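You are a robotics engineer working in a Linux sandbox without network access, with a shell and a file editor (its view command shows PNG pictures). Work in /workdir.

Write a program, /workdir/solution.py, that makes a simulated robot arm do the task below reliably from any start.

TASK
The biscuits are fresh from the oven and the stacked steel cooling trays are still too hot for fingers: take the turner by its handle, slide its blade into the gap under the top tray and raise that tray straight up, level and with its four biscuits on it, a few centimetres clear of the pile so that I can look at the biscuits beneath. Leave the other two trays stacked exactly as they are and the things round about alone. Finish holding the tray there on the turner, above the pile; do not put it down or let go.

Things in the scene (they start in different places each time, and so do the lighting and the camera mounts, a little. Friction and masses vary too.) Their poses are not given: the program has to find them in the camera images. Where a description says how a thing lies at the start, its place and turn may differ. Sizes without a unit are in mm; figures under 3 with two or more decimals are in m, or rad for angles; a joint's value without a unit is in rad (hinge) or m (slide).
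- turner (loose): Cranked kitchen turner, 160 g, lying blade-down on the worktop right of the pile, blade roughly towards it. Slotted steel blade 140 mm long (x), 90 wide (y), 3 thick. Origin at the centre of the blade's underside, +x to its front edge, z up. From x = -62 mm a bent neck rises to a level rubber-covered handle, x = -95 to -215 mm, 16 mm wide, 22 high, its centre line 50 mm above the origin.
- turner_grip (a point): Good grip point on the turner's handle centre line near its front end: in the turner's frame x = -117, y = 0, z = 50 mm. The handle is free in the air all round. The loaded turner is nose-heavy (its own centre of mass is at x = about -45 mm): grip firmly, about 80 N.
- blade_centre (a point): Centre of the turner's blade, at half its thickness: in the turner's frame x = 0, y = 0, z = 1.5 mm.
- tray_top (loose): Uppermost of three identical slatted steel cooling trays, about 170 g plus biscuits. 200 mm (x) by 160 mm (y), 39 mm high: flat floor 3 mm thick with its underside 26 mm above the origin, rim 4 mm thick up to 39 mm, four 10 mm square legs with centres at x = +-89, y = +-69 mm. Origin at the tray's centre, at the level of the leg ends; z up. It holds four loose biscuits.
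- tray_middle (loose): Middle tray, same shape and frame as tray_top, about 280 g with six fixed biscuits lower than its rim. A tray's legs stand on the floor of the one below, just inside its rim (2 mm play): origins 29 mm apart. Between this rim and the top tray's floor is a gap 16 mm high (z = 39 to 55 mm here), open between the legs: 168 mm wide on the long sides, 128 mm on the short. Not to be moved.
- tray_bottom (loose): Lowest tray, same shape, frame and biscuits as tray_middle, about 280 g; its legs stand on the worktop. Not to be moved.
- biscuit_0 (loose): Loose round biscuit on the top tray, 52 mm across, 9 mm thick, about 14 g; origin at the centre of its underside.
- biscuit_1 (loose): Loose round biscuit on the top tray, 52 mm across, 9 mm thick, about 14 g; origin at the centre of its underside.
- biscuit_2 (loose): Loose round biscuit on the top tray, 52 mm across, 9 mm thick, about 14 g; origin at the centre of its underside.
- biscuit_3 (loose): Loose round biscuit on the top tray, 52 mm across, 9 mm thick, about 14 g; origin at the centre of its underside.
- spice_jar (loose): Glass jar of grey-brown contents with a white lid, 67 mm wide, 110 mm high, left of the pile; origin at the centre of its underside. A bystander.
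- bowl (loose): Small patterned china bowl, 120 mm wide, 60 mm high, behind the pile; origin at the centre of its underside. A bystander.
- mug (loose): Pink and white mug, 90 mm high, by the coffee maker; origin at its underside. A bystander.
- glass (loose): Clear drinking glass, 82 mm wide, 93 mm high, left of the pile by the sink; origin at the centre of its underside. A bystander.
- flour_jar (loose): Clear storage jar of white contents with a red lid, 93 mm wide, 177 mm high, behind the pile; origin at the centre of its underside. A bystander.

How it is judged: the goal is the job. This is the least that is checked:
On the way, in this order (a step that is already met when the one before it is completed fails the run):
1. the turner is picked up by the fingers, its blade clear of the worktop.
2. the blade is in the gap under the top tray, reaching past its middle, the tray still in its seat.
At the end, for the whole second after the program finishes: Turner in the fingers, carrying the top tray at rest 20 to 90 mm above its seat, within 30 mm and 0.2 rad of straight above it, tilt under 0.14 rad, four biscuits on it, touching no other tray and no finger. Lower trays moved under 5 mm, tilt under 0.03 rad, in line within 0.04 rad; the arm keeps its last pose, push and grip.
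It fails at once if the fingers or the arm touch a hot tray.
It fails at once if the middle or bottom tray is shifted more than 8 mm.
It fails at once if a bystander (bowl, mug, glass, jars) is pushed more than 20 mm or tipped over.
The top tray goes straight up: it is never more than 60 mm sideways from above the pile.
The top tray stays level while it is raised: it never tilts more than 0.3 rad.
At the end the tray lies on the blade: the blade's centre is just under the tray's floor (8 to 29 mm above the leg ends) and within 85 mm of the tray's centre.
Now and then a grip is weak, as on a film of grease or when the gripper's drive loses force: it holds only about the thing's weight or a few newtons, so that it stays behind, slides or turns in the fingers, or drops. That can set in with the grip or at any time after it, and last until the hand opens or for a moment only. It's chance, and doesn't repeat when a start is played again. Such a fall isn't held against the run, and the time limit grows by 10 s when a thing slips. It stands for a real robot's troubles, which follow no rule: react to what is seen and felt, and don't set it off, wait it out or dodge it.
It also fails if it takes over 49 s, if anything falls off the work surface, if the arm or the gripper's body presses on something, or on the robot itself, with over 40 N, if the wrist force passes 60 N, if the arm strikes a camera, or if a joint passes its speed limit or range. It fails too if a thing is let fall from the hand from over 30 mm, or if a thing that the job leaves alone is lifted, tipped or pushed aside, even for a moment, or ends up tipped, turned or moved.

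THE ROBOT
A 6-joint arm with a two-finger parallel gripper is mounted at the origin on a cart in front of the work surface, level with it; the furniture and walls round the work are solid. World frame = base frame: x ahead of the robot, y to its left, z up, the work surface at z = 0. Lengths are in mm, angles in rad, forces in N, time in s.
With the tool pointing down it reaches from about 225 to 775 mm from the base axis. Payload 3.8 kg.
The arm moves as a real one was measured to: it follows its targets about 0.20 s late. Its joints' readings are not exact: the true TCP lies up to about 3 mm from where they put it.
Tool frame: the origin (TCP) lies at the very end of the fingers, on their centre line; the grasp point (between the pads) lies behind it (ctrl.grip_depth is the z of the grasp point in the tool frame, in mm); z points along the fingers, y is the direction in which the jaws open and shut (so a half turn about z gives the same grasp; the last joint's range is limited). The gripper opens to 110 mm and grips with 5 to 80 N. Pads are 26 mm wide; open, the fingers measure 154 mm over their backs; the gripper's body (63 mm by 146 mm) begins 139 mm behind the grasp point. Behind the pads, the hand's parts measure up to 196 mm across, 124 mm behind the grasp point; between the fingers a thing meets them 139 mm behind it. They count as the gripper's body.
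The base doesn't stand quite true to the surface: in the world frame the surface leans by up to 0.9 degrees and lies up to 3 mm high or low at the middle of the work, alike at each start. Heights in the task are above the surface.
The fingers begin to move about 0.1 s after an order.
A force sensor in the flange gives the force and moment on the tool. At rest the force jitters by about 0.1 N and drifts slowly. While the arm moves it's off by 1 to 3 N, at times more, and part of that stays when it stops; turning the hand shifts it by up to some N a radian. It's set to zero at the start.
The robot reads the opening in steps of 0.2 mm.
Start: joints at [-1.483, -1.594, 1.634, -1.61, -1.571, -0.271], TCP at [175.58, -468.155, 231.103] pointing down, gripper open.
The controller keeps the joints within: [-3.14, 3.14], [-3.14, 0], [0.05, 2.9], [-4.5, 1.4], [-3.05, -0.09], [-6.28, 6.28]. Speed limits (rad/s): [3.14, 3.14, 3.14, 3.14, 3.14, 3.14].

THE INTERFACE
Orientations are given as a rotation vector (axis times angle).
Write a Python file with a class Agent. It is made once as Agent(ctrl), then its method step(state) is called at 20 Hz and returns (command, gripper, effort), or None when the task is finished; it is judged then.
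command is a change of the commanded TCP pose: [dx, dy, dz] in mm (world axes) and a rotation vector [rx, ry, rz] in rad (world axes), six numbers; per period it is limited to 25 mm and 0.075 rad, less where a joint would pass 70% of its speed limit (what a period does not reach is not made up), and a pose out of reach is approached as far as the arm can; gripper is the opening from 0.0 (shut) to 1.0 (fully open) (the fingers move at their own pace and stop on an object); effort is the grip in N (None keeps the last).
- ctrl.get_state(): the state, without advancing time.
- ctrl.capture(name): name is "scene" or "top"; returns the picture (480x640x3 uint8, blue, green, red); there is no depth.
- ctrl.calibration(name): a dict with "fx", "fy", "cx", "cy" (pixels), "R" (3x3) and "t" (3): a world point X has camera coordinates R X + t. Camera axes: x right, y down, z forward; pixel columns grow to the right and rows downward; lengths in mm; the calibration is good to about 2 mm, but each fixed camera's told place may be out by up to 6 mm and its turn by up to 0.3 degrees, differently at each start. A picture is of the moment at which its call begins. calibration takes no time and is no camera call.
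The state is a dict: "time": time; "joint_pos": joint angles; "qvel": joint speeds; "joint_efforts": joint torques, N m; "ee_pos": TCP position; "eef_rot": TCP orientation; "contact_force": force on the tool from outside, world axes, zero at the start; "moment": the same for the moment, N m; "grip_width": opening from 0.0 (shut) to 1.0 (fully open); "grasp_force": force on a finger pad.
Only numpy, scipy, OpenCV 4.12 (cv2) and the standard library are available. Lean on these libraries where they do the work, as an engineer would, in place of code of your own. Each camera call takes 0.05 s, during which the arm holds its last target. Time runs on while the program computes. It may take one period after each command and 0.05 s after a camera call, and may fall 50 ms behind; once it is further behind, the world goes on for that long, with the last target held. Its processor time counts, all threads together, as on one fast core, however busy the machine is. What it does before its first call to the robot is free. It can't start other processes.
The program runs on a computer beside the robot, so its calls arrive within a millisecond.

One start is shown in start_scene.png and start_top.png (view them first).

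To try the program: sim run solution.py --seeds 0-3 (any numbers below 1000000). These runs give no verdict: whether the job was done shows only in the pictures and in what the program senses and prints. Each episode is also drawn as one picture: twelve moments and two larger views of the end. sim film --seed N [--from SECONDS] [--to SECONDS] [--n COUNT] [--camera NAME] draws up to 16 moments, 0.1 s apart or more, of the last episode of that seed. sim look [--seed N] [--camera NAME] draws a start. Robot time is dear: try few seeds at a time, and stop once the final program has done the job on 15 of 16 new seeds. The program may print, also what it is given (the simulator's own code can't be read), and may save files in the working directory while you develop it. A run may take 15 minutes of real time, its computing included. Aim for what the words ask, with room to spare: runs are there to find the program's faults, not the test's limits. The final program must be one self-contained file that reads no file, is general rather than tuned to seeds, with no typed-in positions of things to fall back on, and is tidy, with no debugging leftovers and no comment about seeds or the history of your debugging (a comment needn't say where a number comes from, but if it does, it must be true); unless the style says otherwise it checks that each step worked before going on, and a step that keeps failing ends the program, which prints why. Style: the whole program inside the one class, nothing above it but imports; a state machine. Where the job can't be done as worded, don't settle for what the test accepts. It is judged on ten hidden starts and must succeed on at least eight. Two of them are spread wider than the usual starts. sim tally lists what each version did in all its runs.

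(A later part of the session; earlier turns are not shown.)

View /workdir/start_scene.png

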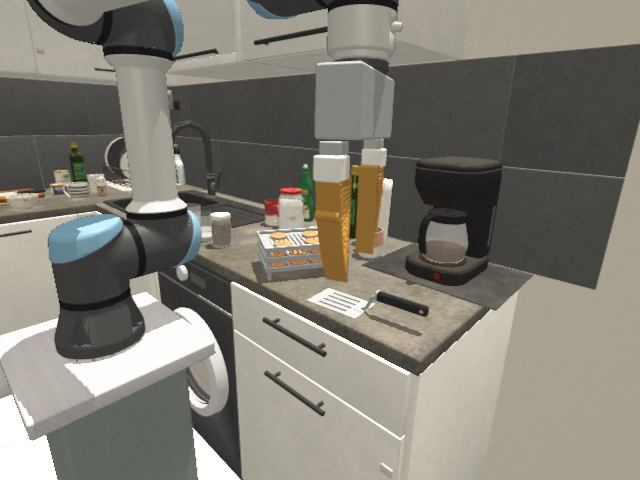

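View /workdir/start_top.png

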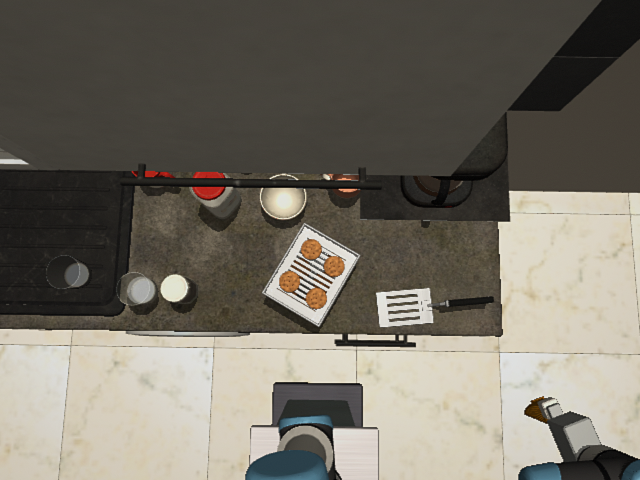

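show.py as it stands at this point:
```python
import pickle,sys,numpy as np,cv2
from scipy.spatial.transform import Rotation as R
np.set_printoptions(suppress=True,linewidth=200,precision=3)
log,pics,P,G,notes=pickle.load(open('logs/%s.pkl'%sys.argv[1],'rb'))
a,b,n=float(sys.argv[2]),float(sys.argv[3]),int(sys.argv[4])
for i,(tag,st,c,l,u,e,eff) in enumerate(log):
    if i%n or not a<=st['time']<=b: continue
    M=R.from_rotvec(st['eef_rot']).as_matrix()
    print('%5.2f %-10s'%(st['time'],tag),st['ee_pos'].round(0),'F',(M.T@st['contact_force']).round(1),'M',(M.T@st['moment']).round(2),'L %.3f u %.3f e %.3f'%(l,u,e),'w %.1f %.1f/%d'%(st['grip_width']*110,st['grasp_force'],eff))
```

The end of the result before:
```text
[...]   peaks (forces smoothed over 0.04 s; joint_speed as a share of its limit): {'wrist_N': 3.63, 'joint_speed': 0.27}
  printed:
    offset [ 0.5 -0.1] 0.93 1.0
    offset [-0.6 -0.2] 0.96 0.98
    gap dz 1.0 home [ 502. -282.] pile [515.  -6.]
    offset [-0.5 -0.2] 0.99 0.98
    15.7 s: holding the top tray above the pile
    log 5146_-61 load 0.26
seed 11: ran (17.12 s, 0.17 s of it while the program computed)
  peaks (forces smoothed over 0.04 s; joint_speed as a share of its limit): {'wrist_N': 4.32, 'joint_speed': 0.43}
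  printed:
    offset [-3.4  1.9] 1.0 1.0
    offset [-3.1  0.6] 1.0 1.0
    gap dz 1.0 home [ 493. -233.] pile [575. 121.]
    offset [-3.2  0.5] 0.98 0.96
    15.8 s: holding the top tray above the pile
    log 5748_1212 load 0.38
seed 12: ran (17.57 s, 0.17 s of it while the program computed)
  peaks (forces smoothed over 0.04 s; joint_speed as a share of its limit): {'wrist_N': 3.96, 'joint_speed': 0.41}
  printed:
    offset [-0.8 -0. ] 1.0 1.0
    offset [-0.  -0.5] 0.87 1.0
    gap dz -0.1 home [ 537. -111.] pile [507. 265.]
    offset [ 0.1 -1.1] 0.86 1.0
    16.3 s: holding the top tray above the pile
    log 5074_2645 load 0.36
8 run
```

```bash
cd /workdir; python3 show.py 5243_1648 3 6.2 2; python3 show.py 5243_1648 15.3 20 2; echo; python3 show.py 5136_1559 7.3 8.6 1; python3 show.py 5136_1559 8.6 14.5 5;python3 show.py 5136_1559 28.3 33 2; sim film --seed 7 --from 7.2 --to 14.7 --n 16
```

View /workdir/pics/film_32_6.png

```text
 3.02 reach      [ 543. -349.   32.] F [-0.7  1.7 -0.5] M [-0.05 -0.05 -0.02] L 0.054 u 0.008 e 0.000 w 51.9 0.0/80
 3.12 grip       [ 543. -349.   31.] F [-0.7  2.  -0.6] M [-0.06 -0.04 -0.01] L 0.038 u -0.011 e 0.000 w 51.9 0.0/80
 3.22 grip       [ 543. -349.   31.] F [-0.7  2.1 -1. ] M [-0.07 -0.05 -0.03] L 0.057 u 0.005 e 0.043 w 43.0 0.0/80
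 3.32 grip       [ 543. -349.   31.] F [ 0.9  2.8 -0. ] M [-0.38  0.37  0.16] L -0.375 u -0.213 e 0.043 w 13.2 79.9/80
 3.42 grip       [ 543. -349.   31.] F [-1.   2.  -0.6] M [-0.15 -0.03 -0.02] L 0.024 u -0.016 e 0.043 w 13.2 79.9/80
 3.52 pick_up    [ 543. -349.   31.] F [-1.1  2.1 -0.7] M [-0.05 -0.04 -0.04] L 0.036 u -0.038 e 0.043 w 15.0 10.1/80
 3.62 pick_up    [ 543. -349.   31.] F [-1.2  2.   0.3] M [-0.06 -0.04 -0.02] L 0.026 u 0.005 e 0.043 w 15.6 3.4/80
 3.72 pick_up    [ 543. -349.   33.] F [-0.9  0.8  0.7] M [-0.   -0.04 -0.  ] L 0.028 u 0.013 e 0.043 w 15.6 3.3/80
 3.82 pick_up    [ 543. -349.   36.] F [-1.6  1.5  0.5] M [ 0.02 -0.02 -0.01] L 0.025 u -0.003 e 0.043 w 15.6 3.3/80
 3.92 pick_up    [ 543. -349.   38.] F [-0.3  0.9  1.2] M [ 0.05  0.   -0.02] L -0.007 u -0.034 e 0.043 w 15.6 3.3/80
 4.02 pick_up    [ 543. -349.   39.] F [-0.5  1.2  1.5] M [ 0.01  0.01 -0.02] L -0.005 u -0.035 e 0.043 w 15.6 3.3/80
 4.12 pick_up    [ 543. -349.   39.] F [-0.4  1.3  1.1] M [-0.03  0.   -0.03] L 0.004 u -0.022 e 0.043 w 15.6 3.3/80
 4.22 regrip     [ 543. -349.   39.] F [-0.6  1.5  1. ] M [-0.02 -0.01 -0.03] L 0.014 u 0.005 e 0.043 w 15.6 3.3/80
 4.32 regrip     [ 543. -349.   39.] F [-0.7  1.2  0.1] M [ 0.07 -0.01 -0.03] L 0.016 u 0.006 e 0.043 w 15.6 3.3/80
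 4.42 regrip     [ 543. -349.   38.] F [-0.7  0.8  0.2] M [ 0.06 -0.02 -0.  ] L 0.016 u 0.001 e 0.043 w 15.6 3.3/80
 4.52 regrip     [ 543. -349.   35.] F [-2.   1.4 -0.1] M [-0.06 -0.05  0.  ] L 0.046 u 0.044 e 0.043 w 15.6 3.3/80
 4.62 regrip     [ 543. -349.   33.] F [-1.6  1.2 -0.7] M [-0.05 -0.07  0.01] L 0.059 u 0.049 e 0.043 w 15.6 3.3/80
 4.72 regrip     [ 543. -349.   32.] F [-1.4  1.  -0.5] M [-0.03 -0.07  0.02] L 0.062 u 0.049 e 0.043 w 15.6 3.3/80
 4.82 regrip     [ 543. -349.   31.] F [-1.3  0.8 -0.8] M [-0.   -0.05  0.01] L 0.055 u 0.028 e 0.043 w 15.6 3.3/80
 4.92 regrip     [ 543. -349.   31.] F [-1.4  0.8 -0.1] M [-0.01 -0.05  0.02] L 0.058 u -0.021 e 0.043 w 40.3 0.0/80
 5.02 grip       [ 543. -349.   31.] F [-1.4  0.3 -0.5] M [-0.01 -0.04  0.04] L 0.044 u -0.016 e 0.043 w 50.6 0.0/80
 5.12 grip       [ 543. -349.   31.] F [-1.4  0.5 -0.3] M [-0.   -0.06  0.03] L 0.066 u -0.002 e 0.043 w 51.8 0.0/80
 5.22 grip       [ 543. -349.   31.] F [-1.3  0.7 -0.1] M [-0.01 -0.05  0.02] L 0.047 u -0.005 e 0.054 w 26.1 0.0/80
 5.32 grip       [ 543. -349.   31.] F [-1.4  0.7 -0.2] M [-0.05 -0.05  0.02] L 0.048 u 0.002 e 0.054 w 11.6 80.0/80
 5.42 pick_up    [ 543. -349.   31.] F [-1.5  0.3 -0.2] M [-0.05 -0.05  0.02] L 0.054 u 0.005 e 0.054 w 11.6 80.0/80
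 5.52 pick_up    [ 543. -349.   31.] F [-1.4  0.9  0.4] M [-0.09 -0.07  0.04] L 0.064 u 0.009 e 0.054 w 11.6 80.0/80
 5.62 pick_up    [ 543. -349.   32.] F [-0.7  1.5  0.7] M [-0.07 -0.06  0.  ] L 0.068 u -0.006 e 0.054 w 11.6 80.0/80
 5.72 pick_up    [ 543. -349.   34.] F [-0.6  1.2  1.2] M [-0.03 -0.16 -0.01] L 0.169 u 0.085 e 0.054 w 11.6 80.0/80
 5.82 pick_up    [ 543. -349.   37.] F [-1.3  0.3  1.3] M [-0.02 -0.14  0.01] L 0.150 u 0.079 e 0.054 w 11.6 80.0/80
 5.92 pick_up    [ 543. -349.   38.] F [-1.   1.5  1.7] M [-0.02 -0.13 -0.01] L 0.122 u 0.069 e 0.054 w 11.6 80.0/80
 6.02 pick_up    [ 543. -349.   39.] F [-0.9  1.3  2.1] M [ 0.   -0.12 -0.01] L 0.121 u 0.034 e 0.054 w 11.6 80.0/80
 6.12 carry      [ 543. -349.   39.] F [-0.6  1.   2.1] M [ 0.01 -0.12 -0.01] L 0.111 u 0.000 e 0.054 w 11.6 80.0/80
15.37 insert     [524.  17. 105.] F [-0.7  1.   0.9] M [-0.02 -0.14  0.01] L 0.181 u 0.027 e 0.054 w 11.6 80.0/80
15.47 raise_tray [524.  18. 105.] F [-0.7  0.9  1.5] M [-0.02 -0.13 -0.02] L 0.146 u 0.009 e 0.054 w 11.6 80.0/80
15.57 raise_tray [524.  18. 105.] F [-0.4  0.6  1.3] M [-0.02 -0.15 -0.  ] L 0.147 u 0.004 e 0.054 w 11.6 80.0/80
15.67 raise_tray [524.  19. 105.] F [-0.4  0.6  1. ] M [-0.02 -0.15 -0.  ] L 0.158 u -0.008 e 0.054 w 11.6 80.0/80
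15.77 raise_tray [524.  19. 106.] F [-0.5  0.9  2.2] M [ 0.01 -0.12 -0.02] L 0.123 u -0.037 e 0.054 w 11.6 80.0/80
15.87 raise_tray [524.  19. 108.] F [-1.   1.6  2.4] M [-0.   -0.14 -0.02] L 0.137 u -0.025 e 0.054 w 11.6 80.0/80
15.97 raise_tray [524.  19. 110.] F [-0.9  0.3  2. ] M [ 0.02 -0.13  0.02] L 0.130 u -0.016 e 0.054 w 11.6 80.0/80
16.07 raise_tray [524.  19. 113.] F [-0.1 -0.3  2.1] M [ 0.03 -0.13  0.01] L 0.134 u -0.002 e 0.054 w 11.6 80.0/80
16.17 raise_tray [524.  19. 116.] F [-0.8 -0.5  2.6] M [-0.03 -0.2   0.03] L 0.201 u 0.039 e 0.054 w 11.6 80.0/80
16.27 regrip_in_gap [524.  19. 120.] F [-0.9  1.   3.5] M [-0.08 -0.27  0.  ] L 0.280 u 0.097 e 0.054 w 11.6 80.0/80
16.37 regrip_in_gap [524.  19. 123.] F [-0.7  0.2  3.1] M [-0.   -0.39  0.01] L 0.390 u 0.221 e 0.054 w 11.6 80.0/80
16.47 regrip_in_gap [524.  19. 125.] F [-0.7  1.   3.6] M [-0.03 -0.46  0.03] L 0.456 u 0.293 e 0.054 w 11.6 80.0/80
16.57 regrip_in_gap [524.  18. 125.] F [-0.5  1.2  3.7] M [ 0.01 -0.43  0.01] L 0.429 u 0.260 e 0.054 w 11.6 80.0/80
16.67 regrip_in_gap [524.  19. 123.] F [-0.9  1.5  3. ] M [-0.06 -0.41  0.  ] L 0.406 u 0.108 e 0.054 w 11.6 80.0/80
16.77 regrip_in_gap [524.  19. 120.] F [-1.9  0.9  3.1] M [-0.06 -0.36  0.01] L 0.353 u -0.027 e 0.054 w 11.6 80.0/80
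16.87 regrip_in_gap [524.  19. 116.] F [-0.6  0.1  1.5] M [-0.02 -0.27  0.03] L 0.270 u -0.127 e 0.054 w 11.6 80.0/80
16.97 regrip_in_gap [524.  19. 112.] F [-0.7  0.4  0.8] M [-0.02 -0.11 -0.  ] L 0.098 u -0.270 e 0.054 w 11.6 80.0/80
17.07 regrip_in_gap [524.  19. 108.] F [-0.7 -0.   0.6] M [-0.02 -0.15 -0.01] L 0.143 u -0.231 e 0.054 w 11.6 80.0/80
17.17 regrip_in_gap [524.  19. 104.] F [ 0.2 -0.1  1.3] M [ 0.   -0.13  0.  ] L 0.132 u -0.185 e 0.054 w 11.6 80.0/80
17.27 regrip_in_gap [524.  19. 101.] F [ 0.3 -0.4  1. ] M [ 0.01 -0.09 -0.  ] L 0.090 u -0.122 e 0.054 w 11.6 80.0/80
17.37 regrip_in_gap [524.  19.  99.] F [-0.8 -0.1 -2.2] M [ 0.   -0.16 -0.01] L 0.148 u -0.042 e 0.054 w 11.6 80.0/80
17.47 regrip_in_gap [524.  19.  98.] F [-1.4  0.5 -3.3] M [ 0.05 -0.19 -0.01] L 0.155 u 0.014 e 0.054 w 11.6 80.0/80
17.57 regrip_in_gap [524.  20.  98.] F [-1.3  0.6 -3.8] M [ 0.08 -0.18  0.  ] L 0.214 u 0.067 e 0.054 w 11.6 80.0/80
17.67 regrip_in_gap [524.  21.  98.] F [-1.4 -0.  -3.7] M [ 0.09 -0.18 -0.01] L 0.192 u 0.064 e 0.054 w 11.6 80.0/80
17.77 regrip_in_gap [524.  21.  98.] F [-1.3  0.1 -4.4] M [ 0.09 -0.21 -0.01] L 0.206 u 0.052 e 0.054 w 11.6 80.0/80
17.87 regrip_in_gap [524.  22.  98.] F [-0.6  0.4  0.8] M [ 0.04 -0.01 -0.  ] L 0.005 u -0.177 e 0.054 w 37.3 0.0/80
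17.97 regrip_in_gap [524.  22.  98.] F [-0.5  0.4  0.2] M [ 0.02 -0.01  0.  ] L 0.004 u -0.174 e 0.054 w 50.2 0.0/80
18.07 regrip_in_gap [524.  22.  98.] F [-0.4  0.3  0.2] M [ 0.01 -0.    0.01] L 0.003 u -0.184 e 0.054 w 51.8 0.0/80
18.17 regrip_in_gap [524.  22.  98.] F [-0.8  0.2  0.1] M [ 0.03 -0.02  0.02] L 0.023 u -0.099 e 0.054 w 51.9 0.0/80
18.27 regrip_in_gap [524.  22.  98.] F [-0.5  0.3  0. ] M [ 0.01 -0.01 -0.01] L 0.009 u -0.000 e 0.012 w 26.1 0.0/80
18.37 regrip_in_gap [524.  22.  98.] F [-0.2  0.2  0.2] M [-0.1  -0.01  0.04] L 0.003 u -0.008 e 0.012 w 11.6 80.0/80
18.47 raise_tray [524.  22.  98.] F [-0.1  0.4  0.4] M [-0.09 -0.02  0.04] L 0.017 u 0.005 e 0.012 w 11.6 80.0/80
18.57 raise_tray [524.  22.  98.] F [-0.2  0.5  0.6] M [-0.09 -0.01  0.04] L 0.008 u 0.002 e 0.012 w 11.6 80.0/80
18.67 raise_tray [524.  22.  99.] F [-0.2  0.3  0.9] M [-0.03 -0.    0.03] L -0.001 u -0.012 e 0.012 w 11.6 80.0/80
18.77 raise_tray [524.  22.  99.] F [-0.5  0.4  1.5] M [-0.   -0.02  0.  ] L 0.026 u 0.004 e 0.012 w 11.6 80.0/80
18.87 raise_tray [524.  21. 100.] F [-0.6 -0.2  2.2] M [ 0.02 -0.1   0.02] L 0.103 u 0.072 e 0.012 w 11.6 80.0/80
18.97 raise_tray [524.  21. 102.] F [-0.6  0.1  1.4] M [ 0.01 -0.15  0.02] L 0.157 u 0.131 e 0.012 w 11.6 80.0/80
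19.07 raise_tray [524.  21. 104.] F [0.2 0.5 1.8] M [ 0.01 -0.11 -0.02] L 0.108 u 0.107 e 0.012 w 11.6 80.0/80
19.17 raise_tray [524.  21. 107.] F [0.  0.6 1.9] M [-0.01 -0.11 -0.03] L 0.107 u 0.087 e 0.012 w 11.6 80.0/80
19.27 raise_tray [524.  21. 110.] F [-0.2  0.5  2.3] M [-0.02 -0.13 -0.  ] L 0.131 u 0.029 e 0.012 w 11.6 80.0/80
19.37 raise_tray [524.  21. 114.] F [-0.5  0.5  2.8] M [-0.06 -0.19  0.  ] L 0.185 u 0.043 e 0.012 w 11.6 80.0/80
19.47 raise_tray [524.  21. 117.] F [-0.9  0.1  2.6] M [-0.05 -0.18  0.04] L 0.175 u 0.043 e 0.012 w 11.6 80.0/80
19.57 regrip_in_gap [524.  20. 121.] F [-0.9  0.9  2.7] M [-0.08 -0.3   0.02] L 0.298 u 0.105 e 0.012 w 11.6 80.0/80
19.67 regrip_in_gap [524.  20. 125.] F [-0.5  0.7  2.8] M [-0.02 -0.46 -0.01] L 0.466 u 0.269 e 0.012 w 11.6 80.0/80
19.77 regrip_in_gap [524.  20. 127.] F [-1.3  0.5  2.9] M [-0.04 -0.47  0.01] L 0.464 u 0.315 e 0.012 w 11.6 80.0/80
19.87 regrip_in_gap [524.  20. 127.] F [-0.3  1.3  3. ] M [-0.02 -0.47  0.  ] L 0.465 u 0.272 e 0.012 w 11.6 80.0/80
19.97 regrip_in_gap [524.  20. 125.] F [-0.3  0.7  2.6] M [-0.01 -0.48 -0.01] L 0.468 u 0.149 e 0.012 w 11.6 80.0/80

 7.32 touch_rim  [ 510. -135.  138.] F [-1.   0.6  0.8] M [ 0.   -0.22  0.01] L 0.125 u -0.007 e 0.009 w 13.2 79.7/80
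 7.37 touch_rim  [ 510. -133.  138.] F [-0.6  0.2  1.3] M [ 0.01 -0.22  0.  ] L 0.126 u -0.017 e 0.009 w 13.2 79.7/80
 7.42 touch_rim  [ 510. -131.  138.] F [-1.  -0.5  1.2] M [ 0.01 -0.16  0.  ] L 0.107 u -0.028 e 0.009 w 13.2 79.7/80
 7.47 touch_rim  [ 510. -128.  138.] F [-1.   0.7  1.5] M [-0.01 -0.11  0.  ] L 0.110 u -0.036 e 0.009 w 13.2 79.7/80
 7.52 touch_rim  [ 510. -126.  138.] F [-0.7 -0.5  1.2] M [ 0.03 -0.1  -0.01] L 0.153 u -0.011 e 0.009 w 13.2 79.7/80
 7.57 touch_rim  [ 510. -124.  138.] F [-1.1  0.2  0.7] M [-0.02 -0.11 -0.  ] L 0.183 u 0.027 e 0.009 w 13.2 79.7/80
 7.62 touch_rim  [ 510. -122.  138.] F [-0.4  0.6  1.1] M [ 0.01 -0.09  0.  ] L 0.138 u 0.023 e 0.009 w 13.2 79.7/80
 7.67 touch_rim  [ 510. -121.  138.] F [-0.1  0.7  1.2] M [ 0.01 -0.11  0.01] L 0.124 u -0.002 e 0.009 w 13.2 79.7/80
 7.72 touch_rim  [ 510. -120.  138.] F [-0.6  0.4  1.2] M [ 0.01 -0.11  0.01] L 0.123 u -0.010 e 0.009 w 13.2 79.7/80
 7.77 touch_rim  [ 510. -118.  138.] F [-0.7  0.4  1.2] M [ 0.01 -0.12 -0.01] L 0.131 u -0.007 e 0.009 w 13.2 79.7/80
 7.82 put_back   [ 510. -117.  138.] F [0.3 1.  0.9] M [-0.04  0.07  0.01] L -0.077 u -0.105 e 0.009 w 13.9 24.8/80
 7.87 put_back   [ 510. -116.  138.] F [-1.4  0.7  2.8] M [-0.01 -0.76  0.01] L 0.783 u 0.228 e 0.009 w 11.8 80.1/80
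 7.92 put_back   [ 509. -116.  138.] F [ 0.1 -0.   0.8] M [ 0.03  0.19 -0.01] L -0.171 u 0.181 e 0.009 w 11.6 80.0/80
 7.97 put_back   [ 510. -115.  138.] F [-0.2 -0.1  1.3] M [ 0.01 -0.11 -0.01] L 0.210 u -0.108 e 0.009 w 11.6 80.0/80
 8.02 put_back   [ 509. -116.  138.] F [-0.1  0.   1. ] M [ 0.01  0.01 -0.01] L 0.133 u 0.044 e 0.009 w 11.6 80.0/80
 8.07 put_back   [ 509. -117.  138.] F [-0.2  0.3  1.8] M [-0.   -0.04 -0.01] L 0.107 u -0.014 e 0.009 w 11.6 80.0/80
 8.12 put_back   [ 509. -119.  138.] F [ 0.1 -0.9  2. ] M [ 0.03 -0.06 -0.01] L 0.148 u 0.000 e 0.009 w 11.6 80.0/80
 8.17 put_back   [ 509. -122.  138.] F [-0.6 -0.8  2.7] M [ 0.   -0.12 -0.  ] L 0.144 u 0.019 e 0.009 w 11.6 80.0/80
 8.22 put_back   [ 509. -124.  138.] F [-1.   0.5  1.9] M [ 0.01 -0.17  0.  ] L 0.149 u 0.019 e 0.009 w 11.6 80.0/80
 8.27 put_back   [ 509. -127.  138.] F [-1.3  0.5  1.8] M [-0.01 -0.19 -0.  ] L 0.127 u 0.011 e 0.009 w 11.6 80.0/80
 8.32 put_back   [ 509. -129.  138.] F [-1.2 -0.7  1.7] M [ 0.04 -0.19 -0.01] L 0.109 u -0.014 e 0.009 w 11.6 80.0/80
 8.37 put_back   [ 509. -131.  138.] F [-0.8  1.4  2.4] M [-0.01 -0.12  0.01] L 0.087 u -0.041 e 0.009 w 11.6 80.0/80
 8.42 put_back   [ 510. -132.  138.] F [ 0.7 -0.2  1.6] M [ 0.03 -0.07  0.  ] L 0.125 u -0.040 e 0.009 w 11.6 80.0/80
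 8.47 put_back   [ 510. -135.  138.] F [0.5 0.4 1.6] M [ 0.03 -0.03  0.  ] L 0.127 u -0.013 e 0.009 w 11.6 80.0/80
 8.52 put_back   [ 510. -138.  138.] F [ 0.4 -0.3  0.9] M [ 0.05 -0.02  0.01] L 0.135 u -0.008 e 0.009 w 11.6 80.0/80
 8.57 put_back   [ 511. -141.  138.] F [ 0.4 -0.1  1.2] M [ 0.03 -0.   -0.01] L 0.114 u -0.005 e 0.009 w 11.6 80.0/80
 8.67 put_back   [ 513. -152.  138.] F [0.4 0.2 1. ] M [ 0.05 -0.02 -0.01] L 0.122 u -0.010 e 0.009 w 11.6 80.0/80
 8.92 put_back   [ 520. -191.  138.] F [-0.6  0.3  1.9] M [ 0.01 -0.05  0.01] L 0.107 u -0.003 e 0.009 w 11.6 80.0/80
 9.17 put_back   [ 530. -242.  138.] F [-0.4  2.2  3.3] M [ 0.  -0.1  0. ] L 0.101 u 0.004 e 0.009 w 11.6 80.0/80
 9.42 put_back   [ 539. -294.  138.] F [-0.3 -0.6  2. ] M [-0.   -0.16 -0.  ] L 0.110 u 0.012 e 0.009 w 11.6 80.0/80
 9.67 put_back   [ 546. -335.  138.] F [-0.7  0.   1.2] M [-0.   -0.24 -0.  ] L 0.137 u 0.012 e 0.009 w 11.6 80.0/80
 9.92 put_back   [ 550. -355.  138.] F [-0.7  0.7  1.1] M [-0.   -0.17  0.01] L 0.094 u -0.027 e 0.009 w 11.6 80.0/80
10.17 put_back   [ 551. -363.  134.] F [-0.1 -0.1  1.8] M [ 0.02 -0.07  0.02] L 0.102 u -0.012 e 0.009 w 11.6 80.0/80
10.42 put_back   [ 551. -376.  122.] F [ 0.  -0.5  0.4] M [ 0.   -0.09  0.  ] L 0.098 u 0.001 e 0.009 w 11.6 80.0/80
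10.67 put_back   [ 552. -392.  105.] F [ 0.3 -0.1  0.2] M [ 0.   -0.12 -0.01] L 0.107 u 0.002 e 0.009 w 11.6 80.0/80
10.92 put_back   [ 553. -407.   86.] F [0.3 0.9 1.5] M [-0.01 -0.11  0.01] L 0.099 u 0.002 e 0.009 w 11.6 80.0/80
11.17 put_back   [ 553. -418.   66.] F [-0.4 -0.5  1.2] M [ 0.   -0.13 -0.01] L 0.110 u 0.010 e 0.009 w 11.6 80.0/80
11.42 put_back   [ 554. -426.   48.] F [-1.2 -0.   0.5] M [-0.01  0.19 -0.04] L -0.211 u -0.237 e 0.009 w 11.6 80.0/80
11.67 put_back   [ 554. -430.   36.] F [-0.5  0.2 -0.2] M [-0.03  0.27 -0.01] L -0.285 u -0.389 e 0.009 w 15.1 10.0/10
11.92 back_off   [ 554. -431.   32.] F [ 0.7 -0.1 -3.9] M [ 0.11  0.5  -0.02] L -0.492 u -0.145 e 0.009 w 15.1 10.0/80
12.17 back_off   [ 554. -431.   31.] F [-0.8  0.6 -0. ] M [-0.   -0.02 -0.01] L 0.036 u 0.308 e 0.009 w 46.8 0.0/80
12.42 back_off   [ 554. -431.   33.] F [-0.7  0.2  1.1] M [ 0.02 -0.02  0.  ] L 0.021 u 0.187 e 0.009 w 51.9 0.0/80
12.67 back_off   [ 554. -431.   63.] F [0.6 0.3 1.7] M [-0.01 -0.02 -0.01] L 0.025 u -0.011 e 0.009 w 51.9 0.0/80
12.92 back_off   [ 555. -432.  110.] F [ 0.7 -1.3 -0.9] M [ 0.02 -0.02 -0.  ] L 0.017 u -0.003 e 0.009 w 51.9 0.0/80
13.17 back_off   [ 552. -432.  134.] F [-0.3  1.1 -0.7] M [-0.15  0.01  0.01] L 0.001 u -0.003 e 0.009 w 51.9 0.0/80
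13.42 back_off   [ 522. -435.  145.] F [-1.1  1.5  0.6] M [-0.18  0.    0.01] L 0.008 u 0.007 e 0.009 w 51.9 0.0/80
13.67 back_off   [ 456. -442.  162.] F [-2.1 -0.   2.2] M [-0.07 -0.02  0.  ] L 0.017 u -0.010 e 0.009 w 51.9 0.0/80
13.92 back_off   [ 370. -451.  183.] F [-1.6  1.2  1.7] M [-0.01 -0.01 -0.  ] L 0.004 u -0.003 e 0.009 w 51.9 0.0/80
14.17 back_off   [ 283. -459.  205.] F [-0.5 -0.6 -1.5] M [0.09 0.01 0.01] L 0.003 u 0.001 e 0.009 w 51.9 0.0/80
14.42 back_off   [ 214. -466.  222.] F [0.7 0.  0.5] M [0.13 0.04 0.01] L 0.003 u 0.007 e 0.009 w 51.9 0.0/80
28.32 raise_tray [511.   9. 105.] F [-0.3  0.4  1.3] M [ 0.01 -0.11  0.  ] L 0.131 u -0.007 e 0.011 w 11.6 79.9/80
28.42 raise_tray [511.   9. 105.] F [-0.5  0.3  1.6] M [ 0.01 -0.13 -0.01] L 0.137 u -0.000 e 0.011 w 11.6 79.9/80
28.52 raise_tray [511.   9. 105.] F [-0.7  0.1  1.2] M [ 0.01 -0.13 -0.  ] L 0.140 u -0.002 e 0.011 w 11.6 79.9/80
28.62 raise_tray [511.   9. 106.] F [0.2 0.3 1.8] M [ 0.   -0.12 -0.01] L 0.121 u -0.010 e 0.011 w 11.6 79.9/80
28.72 raise_tray [511.  10. 107.] F [-0.4  0.   2.2] M [ 0.01 -0.14  0.  ] L 0.139 u -0.005 e 0.011 w 11.6 79.9/80
28.82 raise_tray [511.  10. 109.] F [0.  0.2 2.4] M [-0.   -0.14  0.01] L 0.142 u 0.004 e 0.011 w 11.6 79.9/80
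28.92 raise_tray [511.  10. 111.] F [-0.5  0.3  2.2] M [ 0.02 -0.13 -0.01] L 0.129 u -0.008 e 0.011 w 11.6 79.9/80
29.02 raise_tray [511.  10. 114.] F [-0.3 -0.2  3.3] M [ 0.03 -0.09 -0.01] L 0.090 u -0.023 e 0.011 w 11.6 79.9/80
29.12 raise_tray [511.  10. 118.] F [0.4 0.9 3.4] M [ 0.03 -0.13 -0.  ] L 0.129 u 0.014 e 0.011 w 11.6 79.9/80
29.22 regrip_in_gap [511.  10. 121.] F [-0.   0.   3.6] M [ 0.05 -0.27  0.02] L 0.276 u 0.100 e 0.011 w 11.6 79.9/80
29.32 regrip_in_gap [511.   9. 124.] F [-0.7  0.1  3.1] M [ 0.02 -0.42  0.01] L 0.423 u 0.260 e 0.011 w 11.6 79.9/80
29.42 regrip_in_gap [511.   9. 125.] F [-0.3  0.4  3.6] M [-0.03 -0.42 -0.01] L 0.421 u 0.261 e 0.011 w 11.6 79.9/80
29.52 regrip_in_gap [511.   9. 124.] F [0.  0.8 2.8] M [ 0.04 -0.43 -0.01] L 0.426 u 0.266 e 0.011 w 11.6 79.9/80
29.62 regrip_in_gap [511.   9. 121.] F [-0.7 -0.2  1.9] M [ 0.02 -0.36 -0.02] L 0.361 u 0.053 e 0.011 w 11.6 79.9/80
29.72 regrip_in_gap [511.   9. 118.] F [-0.8 -0.2  2.5] M [-0.   -0.27  0.  ] L 0.271 u -0.091 e 0.011 w 11.6 79.9/80
29.82 regrip_in_gap [511.  10. 114.] F [-0.6  0.1  1.1] M [ 0.02 -0.13 -0.01] L 0.125 u -0.189 e 0.011 w 11.6 79.9/80
29.92 regrip_in_gap [511.  10. 110.] F [-1.1  0.5  1.7] M [ 0.01 -0.15  0.01] L 0.170 u -0.231 e 0.011 w 11.6 79.9/80
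30.02 regrip_in_gap [511.  10. 106.] F [-0.5  0.2  1.1] M [ 0.03 -0.14 -0.  ] L 0.141 u -0.228 e 0.011 w 11.6 79.9/80
30.12 regrip_in_gap [511.  10. 102.] F [-0.2 -0.2  1.3] M [ 0.05 -0.12 -0.01] L 0.113 u -0.176 e 0.011 w 11.6 79.9/80
30.22 regrip_in_gap [511.  10. 100.] F [-0.9 -0.4 -1.4] M [ 0.02 -0.13 -0.01] L 0.138 u -0.047 e 0.011 w 11.6 79.9/80
30.32 regrip_in_gap [511.  10.  99.] F [-2.  -0.9 -4.3] M [ 0.1  -0.28 -0.04] L 0.226 u 0.088 e 0.011 w 11.6 79.9/80
30.42 regrip_in_gap [511.  11.  98.] F [-1.7 -0.1 -4.7] M [ 0.1  -0.25 -0.01] L 0.274 u 0.127 e 0.011 w 11.6 79.9/80
30.52 regrip_in_gap [511.  12.  98.] F [-1.7 -0.3 -5.4] M [ 0.11 -0.26 -0.  ] L 0.283 u 0.164 e 0.011 w 11.6 79.9/80
30.62 regrip_in_gap [511.  12.  98.] F [-1.7 -0.4 -5.5] M [ 0.12 -0.29 -0.01] L 0.294 u 0.123 e 0.011 w 11.6 79.9/80
30.72 regrip_in_gap [511.  12.  98.] F [-1.5 -0.7 -5.6] M [ 0.12 -0.3  -0.03] L 0.302 u 0.079 e 0.011 w 11.6 79.9/80
30.82 regrip_in_gap [511.  12.  98.] F [-0.9 -0.5 -0.4] M [ 0.05 -0.01 -0.01] L 0.015 u -0.284 e 0.011 w 37.3 0.0/80
30.92 regrip_in_gap [511.  13.  98.] F [-0.8 -0.2 -0.1] M [ 0.02 -0.02 -0.02] L 0.019 u -0.263 e 0.011 w 50.2 0.0/80
31.02 regrip_in_gap [511.  13.  98.] F [-1.  -0.2  0.2] M [ 0.03 -0.03 -0.01] L 0.026 u -0.270 e 0.011 w 51.8 0.0/80
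31.12 regrip_in_gap [511.  13.  98.] F [-0.8  0.2 -0.1] M [ 0.02 -0.03 -0.01] L 0.028 u -0.153 e 0.011 w 51.9 0.0/80
31.22 regrip_in_gap [511.  13.  98.] F [-0.7  0.1  0.1] M [ 0.02 -0.02 -0.01] L 0.013 u -0.001 e 0.024 w 26.1 0.0/80
31.32 regrip_in_gap [511.  13.  98.] F [-0.6  0.4  0.6] M [-0.08  0.01 -0.  ] L -0.008 u -0.037 e 0.024 w 11.6 80.0/80
31.42 raise_tray [511.  13.  98.] F [-0.7  0.3  0.8] M [-0.08  0.    0.02] L -0.006 u -0.034 e 0.024 w 11.6 80.0/80
31.52 raise_tray [511.  13.  98.] F [-0.7  0.5  1. ] M [-0.07  0.01  0.01] L -0.011 u -0.028 e 0.024 w 11.6 80.0/80
31.62 raise_tray [511.  13.  99.] F [-0.9  0.2  1. ] M [-0.04  0.01  0.01] L -0.002 u -0.001 e 0.024 w 11.6 80.0/80
31.72 raise_tray [511.  13.  99.] F [-0.8  0.2  0.9] M [ 0.01 -0.02 -0.01] L 0.021 u 0.023 e 0.024 w 11.6 80.0/80
31.82 raise_tray [511.  12. 100.] F [-0.5  0.1  1.3] M [ 0.02 -0.08 -0.01] L 0.074 u 0.071 e 0.024 w 11.6 80.0/80
31.92 raise_tray [511.  12. 102.] F [-1.  -0.5  1.7] M [ 0.03 -0.17 -0.02] L 0.173 u 0.155 e 0.024 w 11.6 80.0/80
32.02 raise_tray [511.  12. 104.] F [-1.  -0.3  1.4] M [ 0.02 -0.15 -0.01] L 0.159 u 0.146 e 0.024 w 11.6 80.0/80
32.12 raise_tray [511.  12. 107.] F [-0.5  0.1  1.1] M [ 0.02 -0.14 -0.  ] L 0.145 u 0.101 e 0.024 w 11.6 80.0/80
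32.22 raise_tray [511.  12. 110.] F [-0.7  0.   1.4] M [ 0.   -0.12 -0.01] L 0.118 u 0.022 e 0.024 w 11.6 80.0/80
32.32 raise_tray [511.  12. 114.] F [ 0.4 -0.4  4.1] M [-0.04 -0.16  0.  ] L 0.151 u 0.008 e 0.024 w 11.6 80.0/80
32.42 raise_tray [511.  12. 117.] F [-0.2  0.6  3. ] M [-0.04 -0.14  0.01] L 0.133 u 0.005 e 0.024 w 11.6 80.0/80
32.52 regrip_in_gap [511.  11. 121.] F [-0.2 -0.9  4. ] M [-0.06 -0.3  -0.02] L 0.301 u 0.103 e 0.024 w 11.6 80.0/80
32.62 regrip_in_gap [511.  11. 125.] F [-0.5 -0.6  4. ] M [ 0.01 -0.38  0.02] L 0.378 u 0.232 e 0.024 w 11.6 80.0/80
32.72 regrip_in_gap [511.  11. 127.] F [-0.6  0.5  3.7] M [-0.03 -0.5   0.01] L 0.507 u 0.343 e 0.024 w 11.6 80.0/80
32.82 regrip_in_gap [511.  11. 127.] F [-1.1  0.6  3.9] M [-0.02 -0.47  0.01] L 0.458 u 0.301 e 0.024 w 11.6 80.0/80
32.92 regrip_in_gap [511.  11. 125.] F [-0.6 -0.2  3.6] M [-0.01 -0.4   0.01] L 0.397 u 0.119 e 0.024 w 11.6 80.0/80
picture: /workdir/pics/part_0_7.png
```

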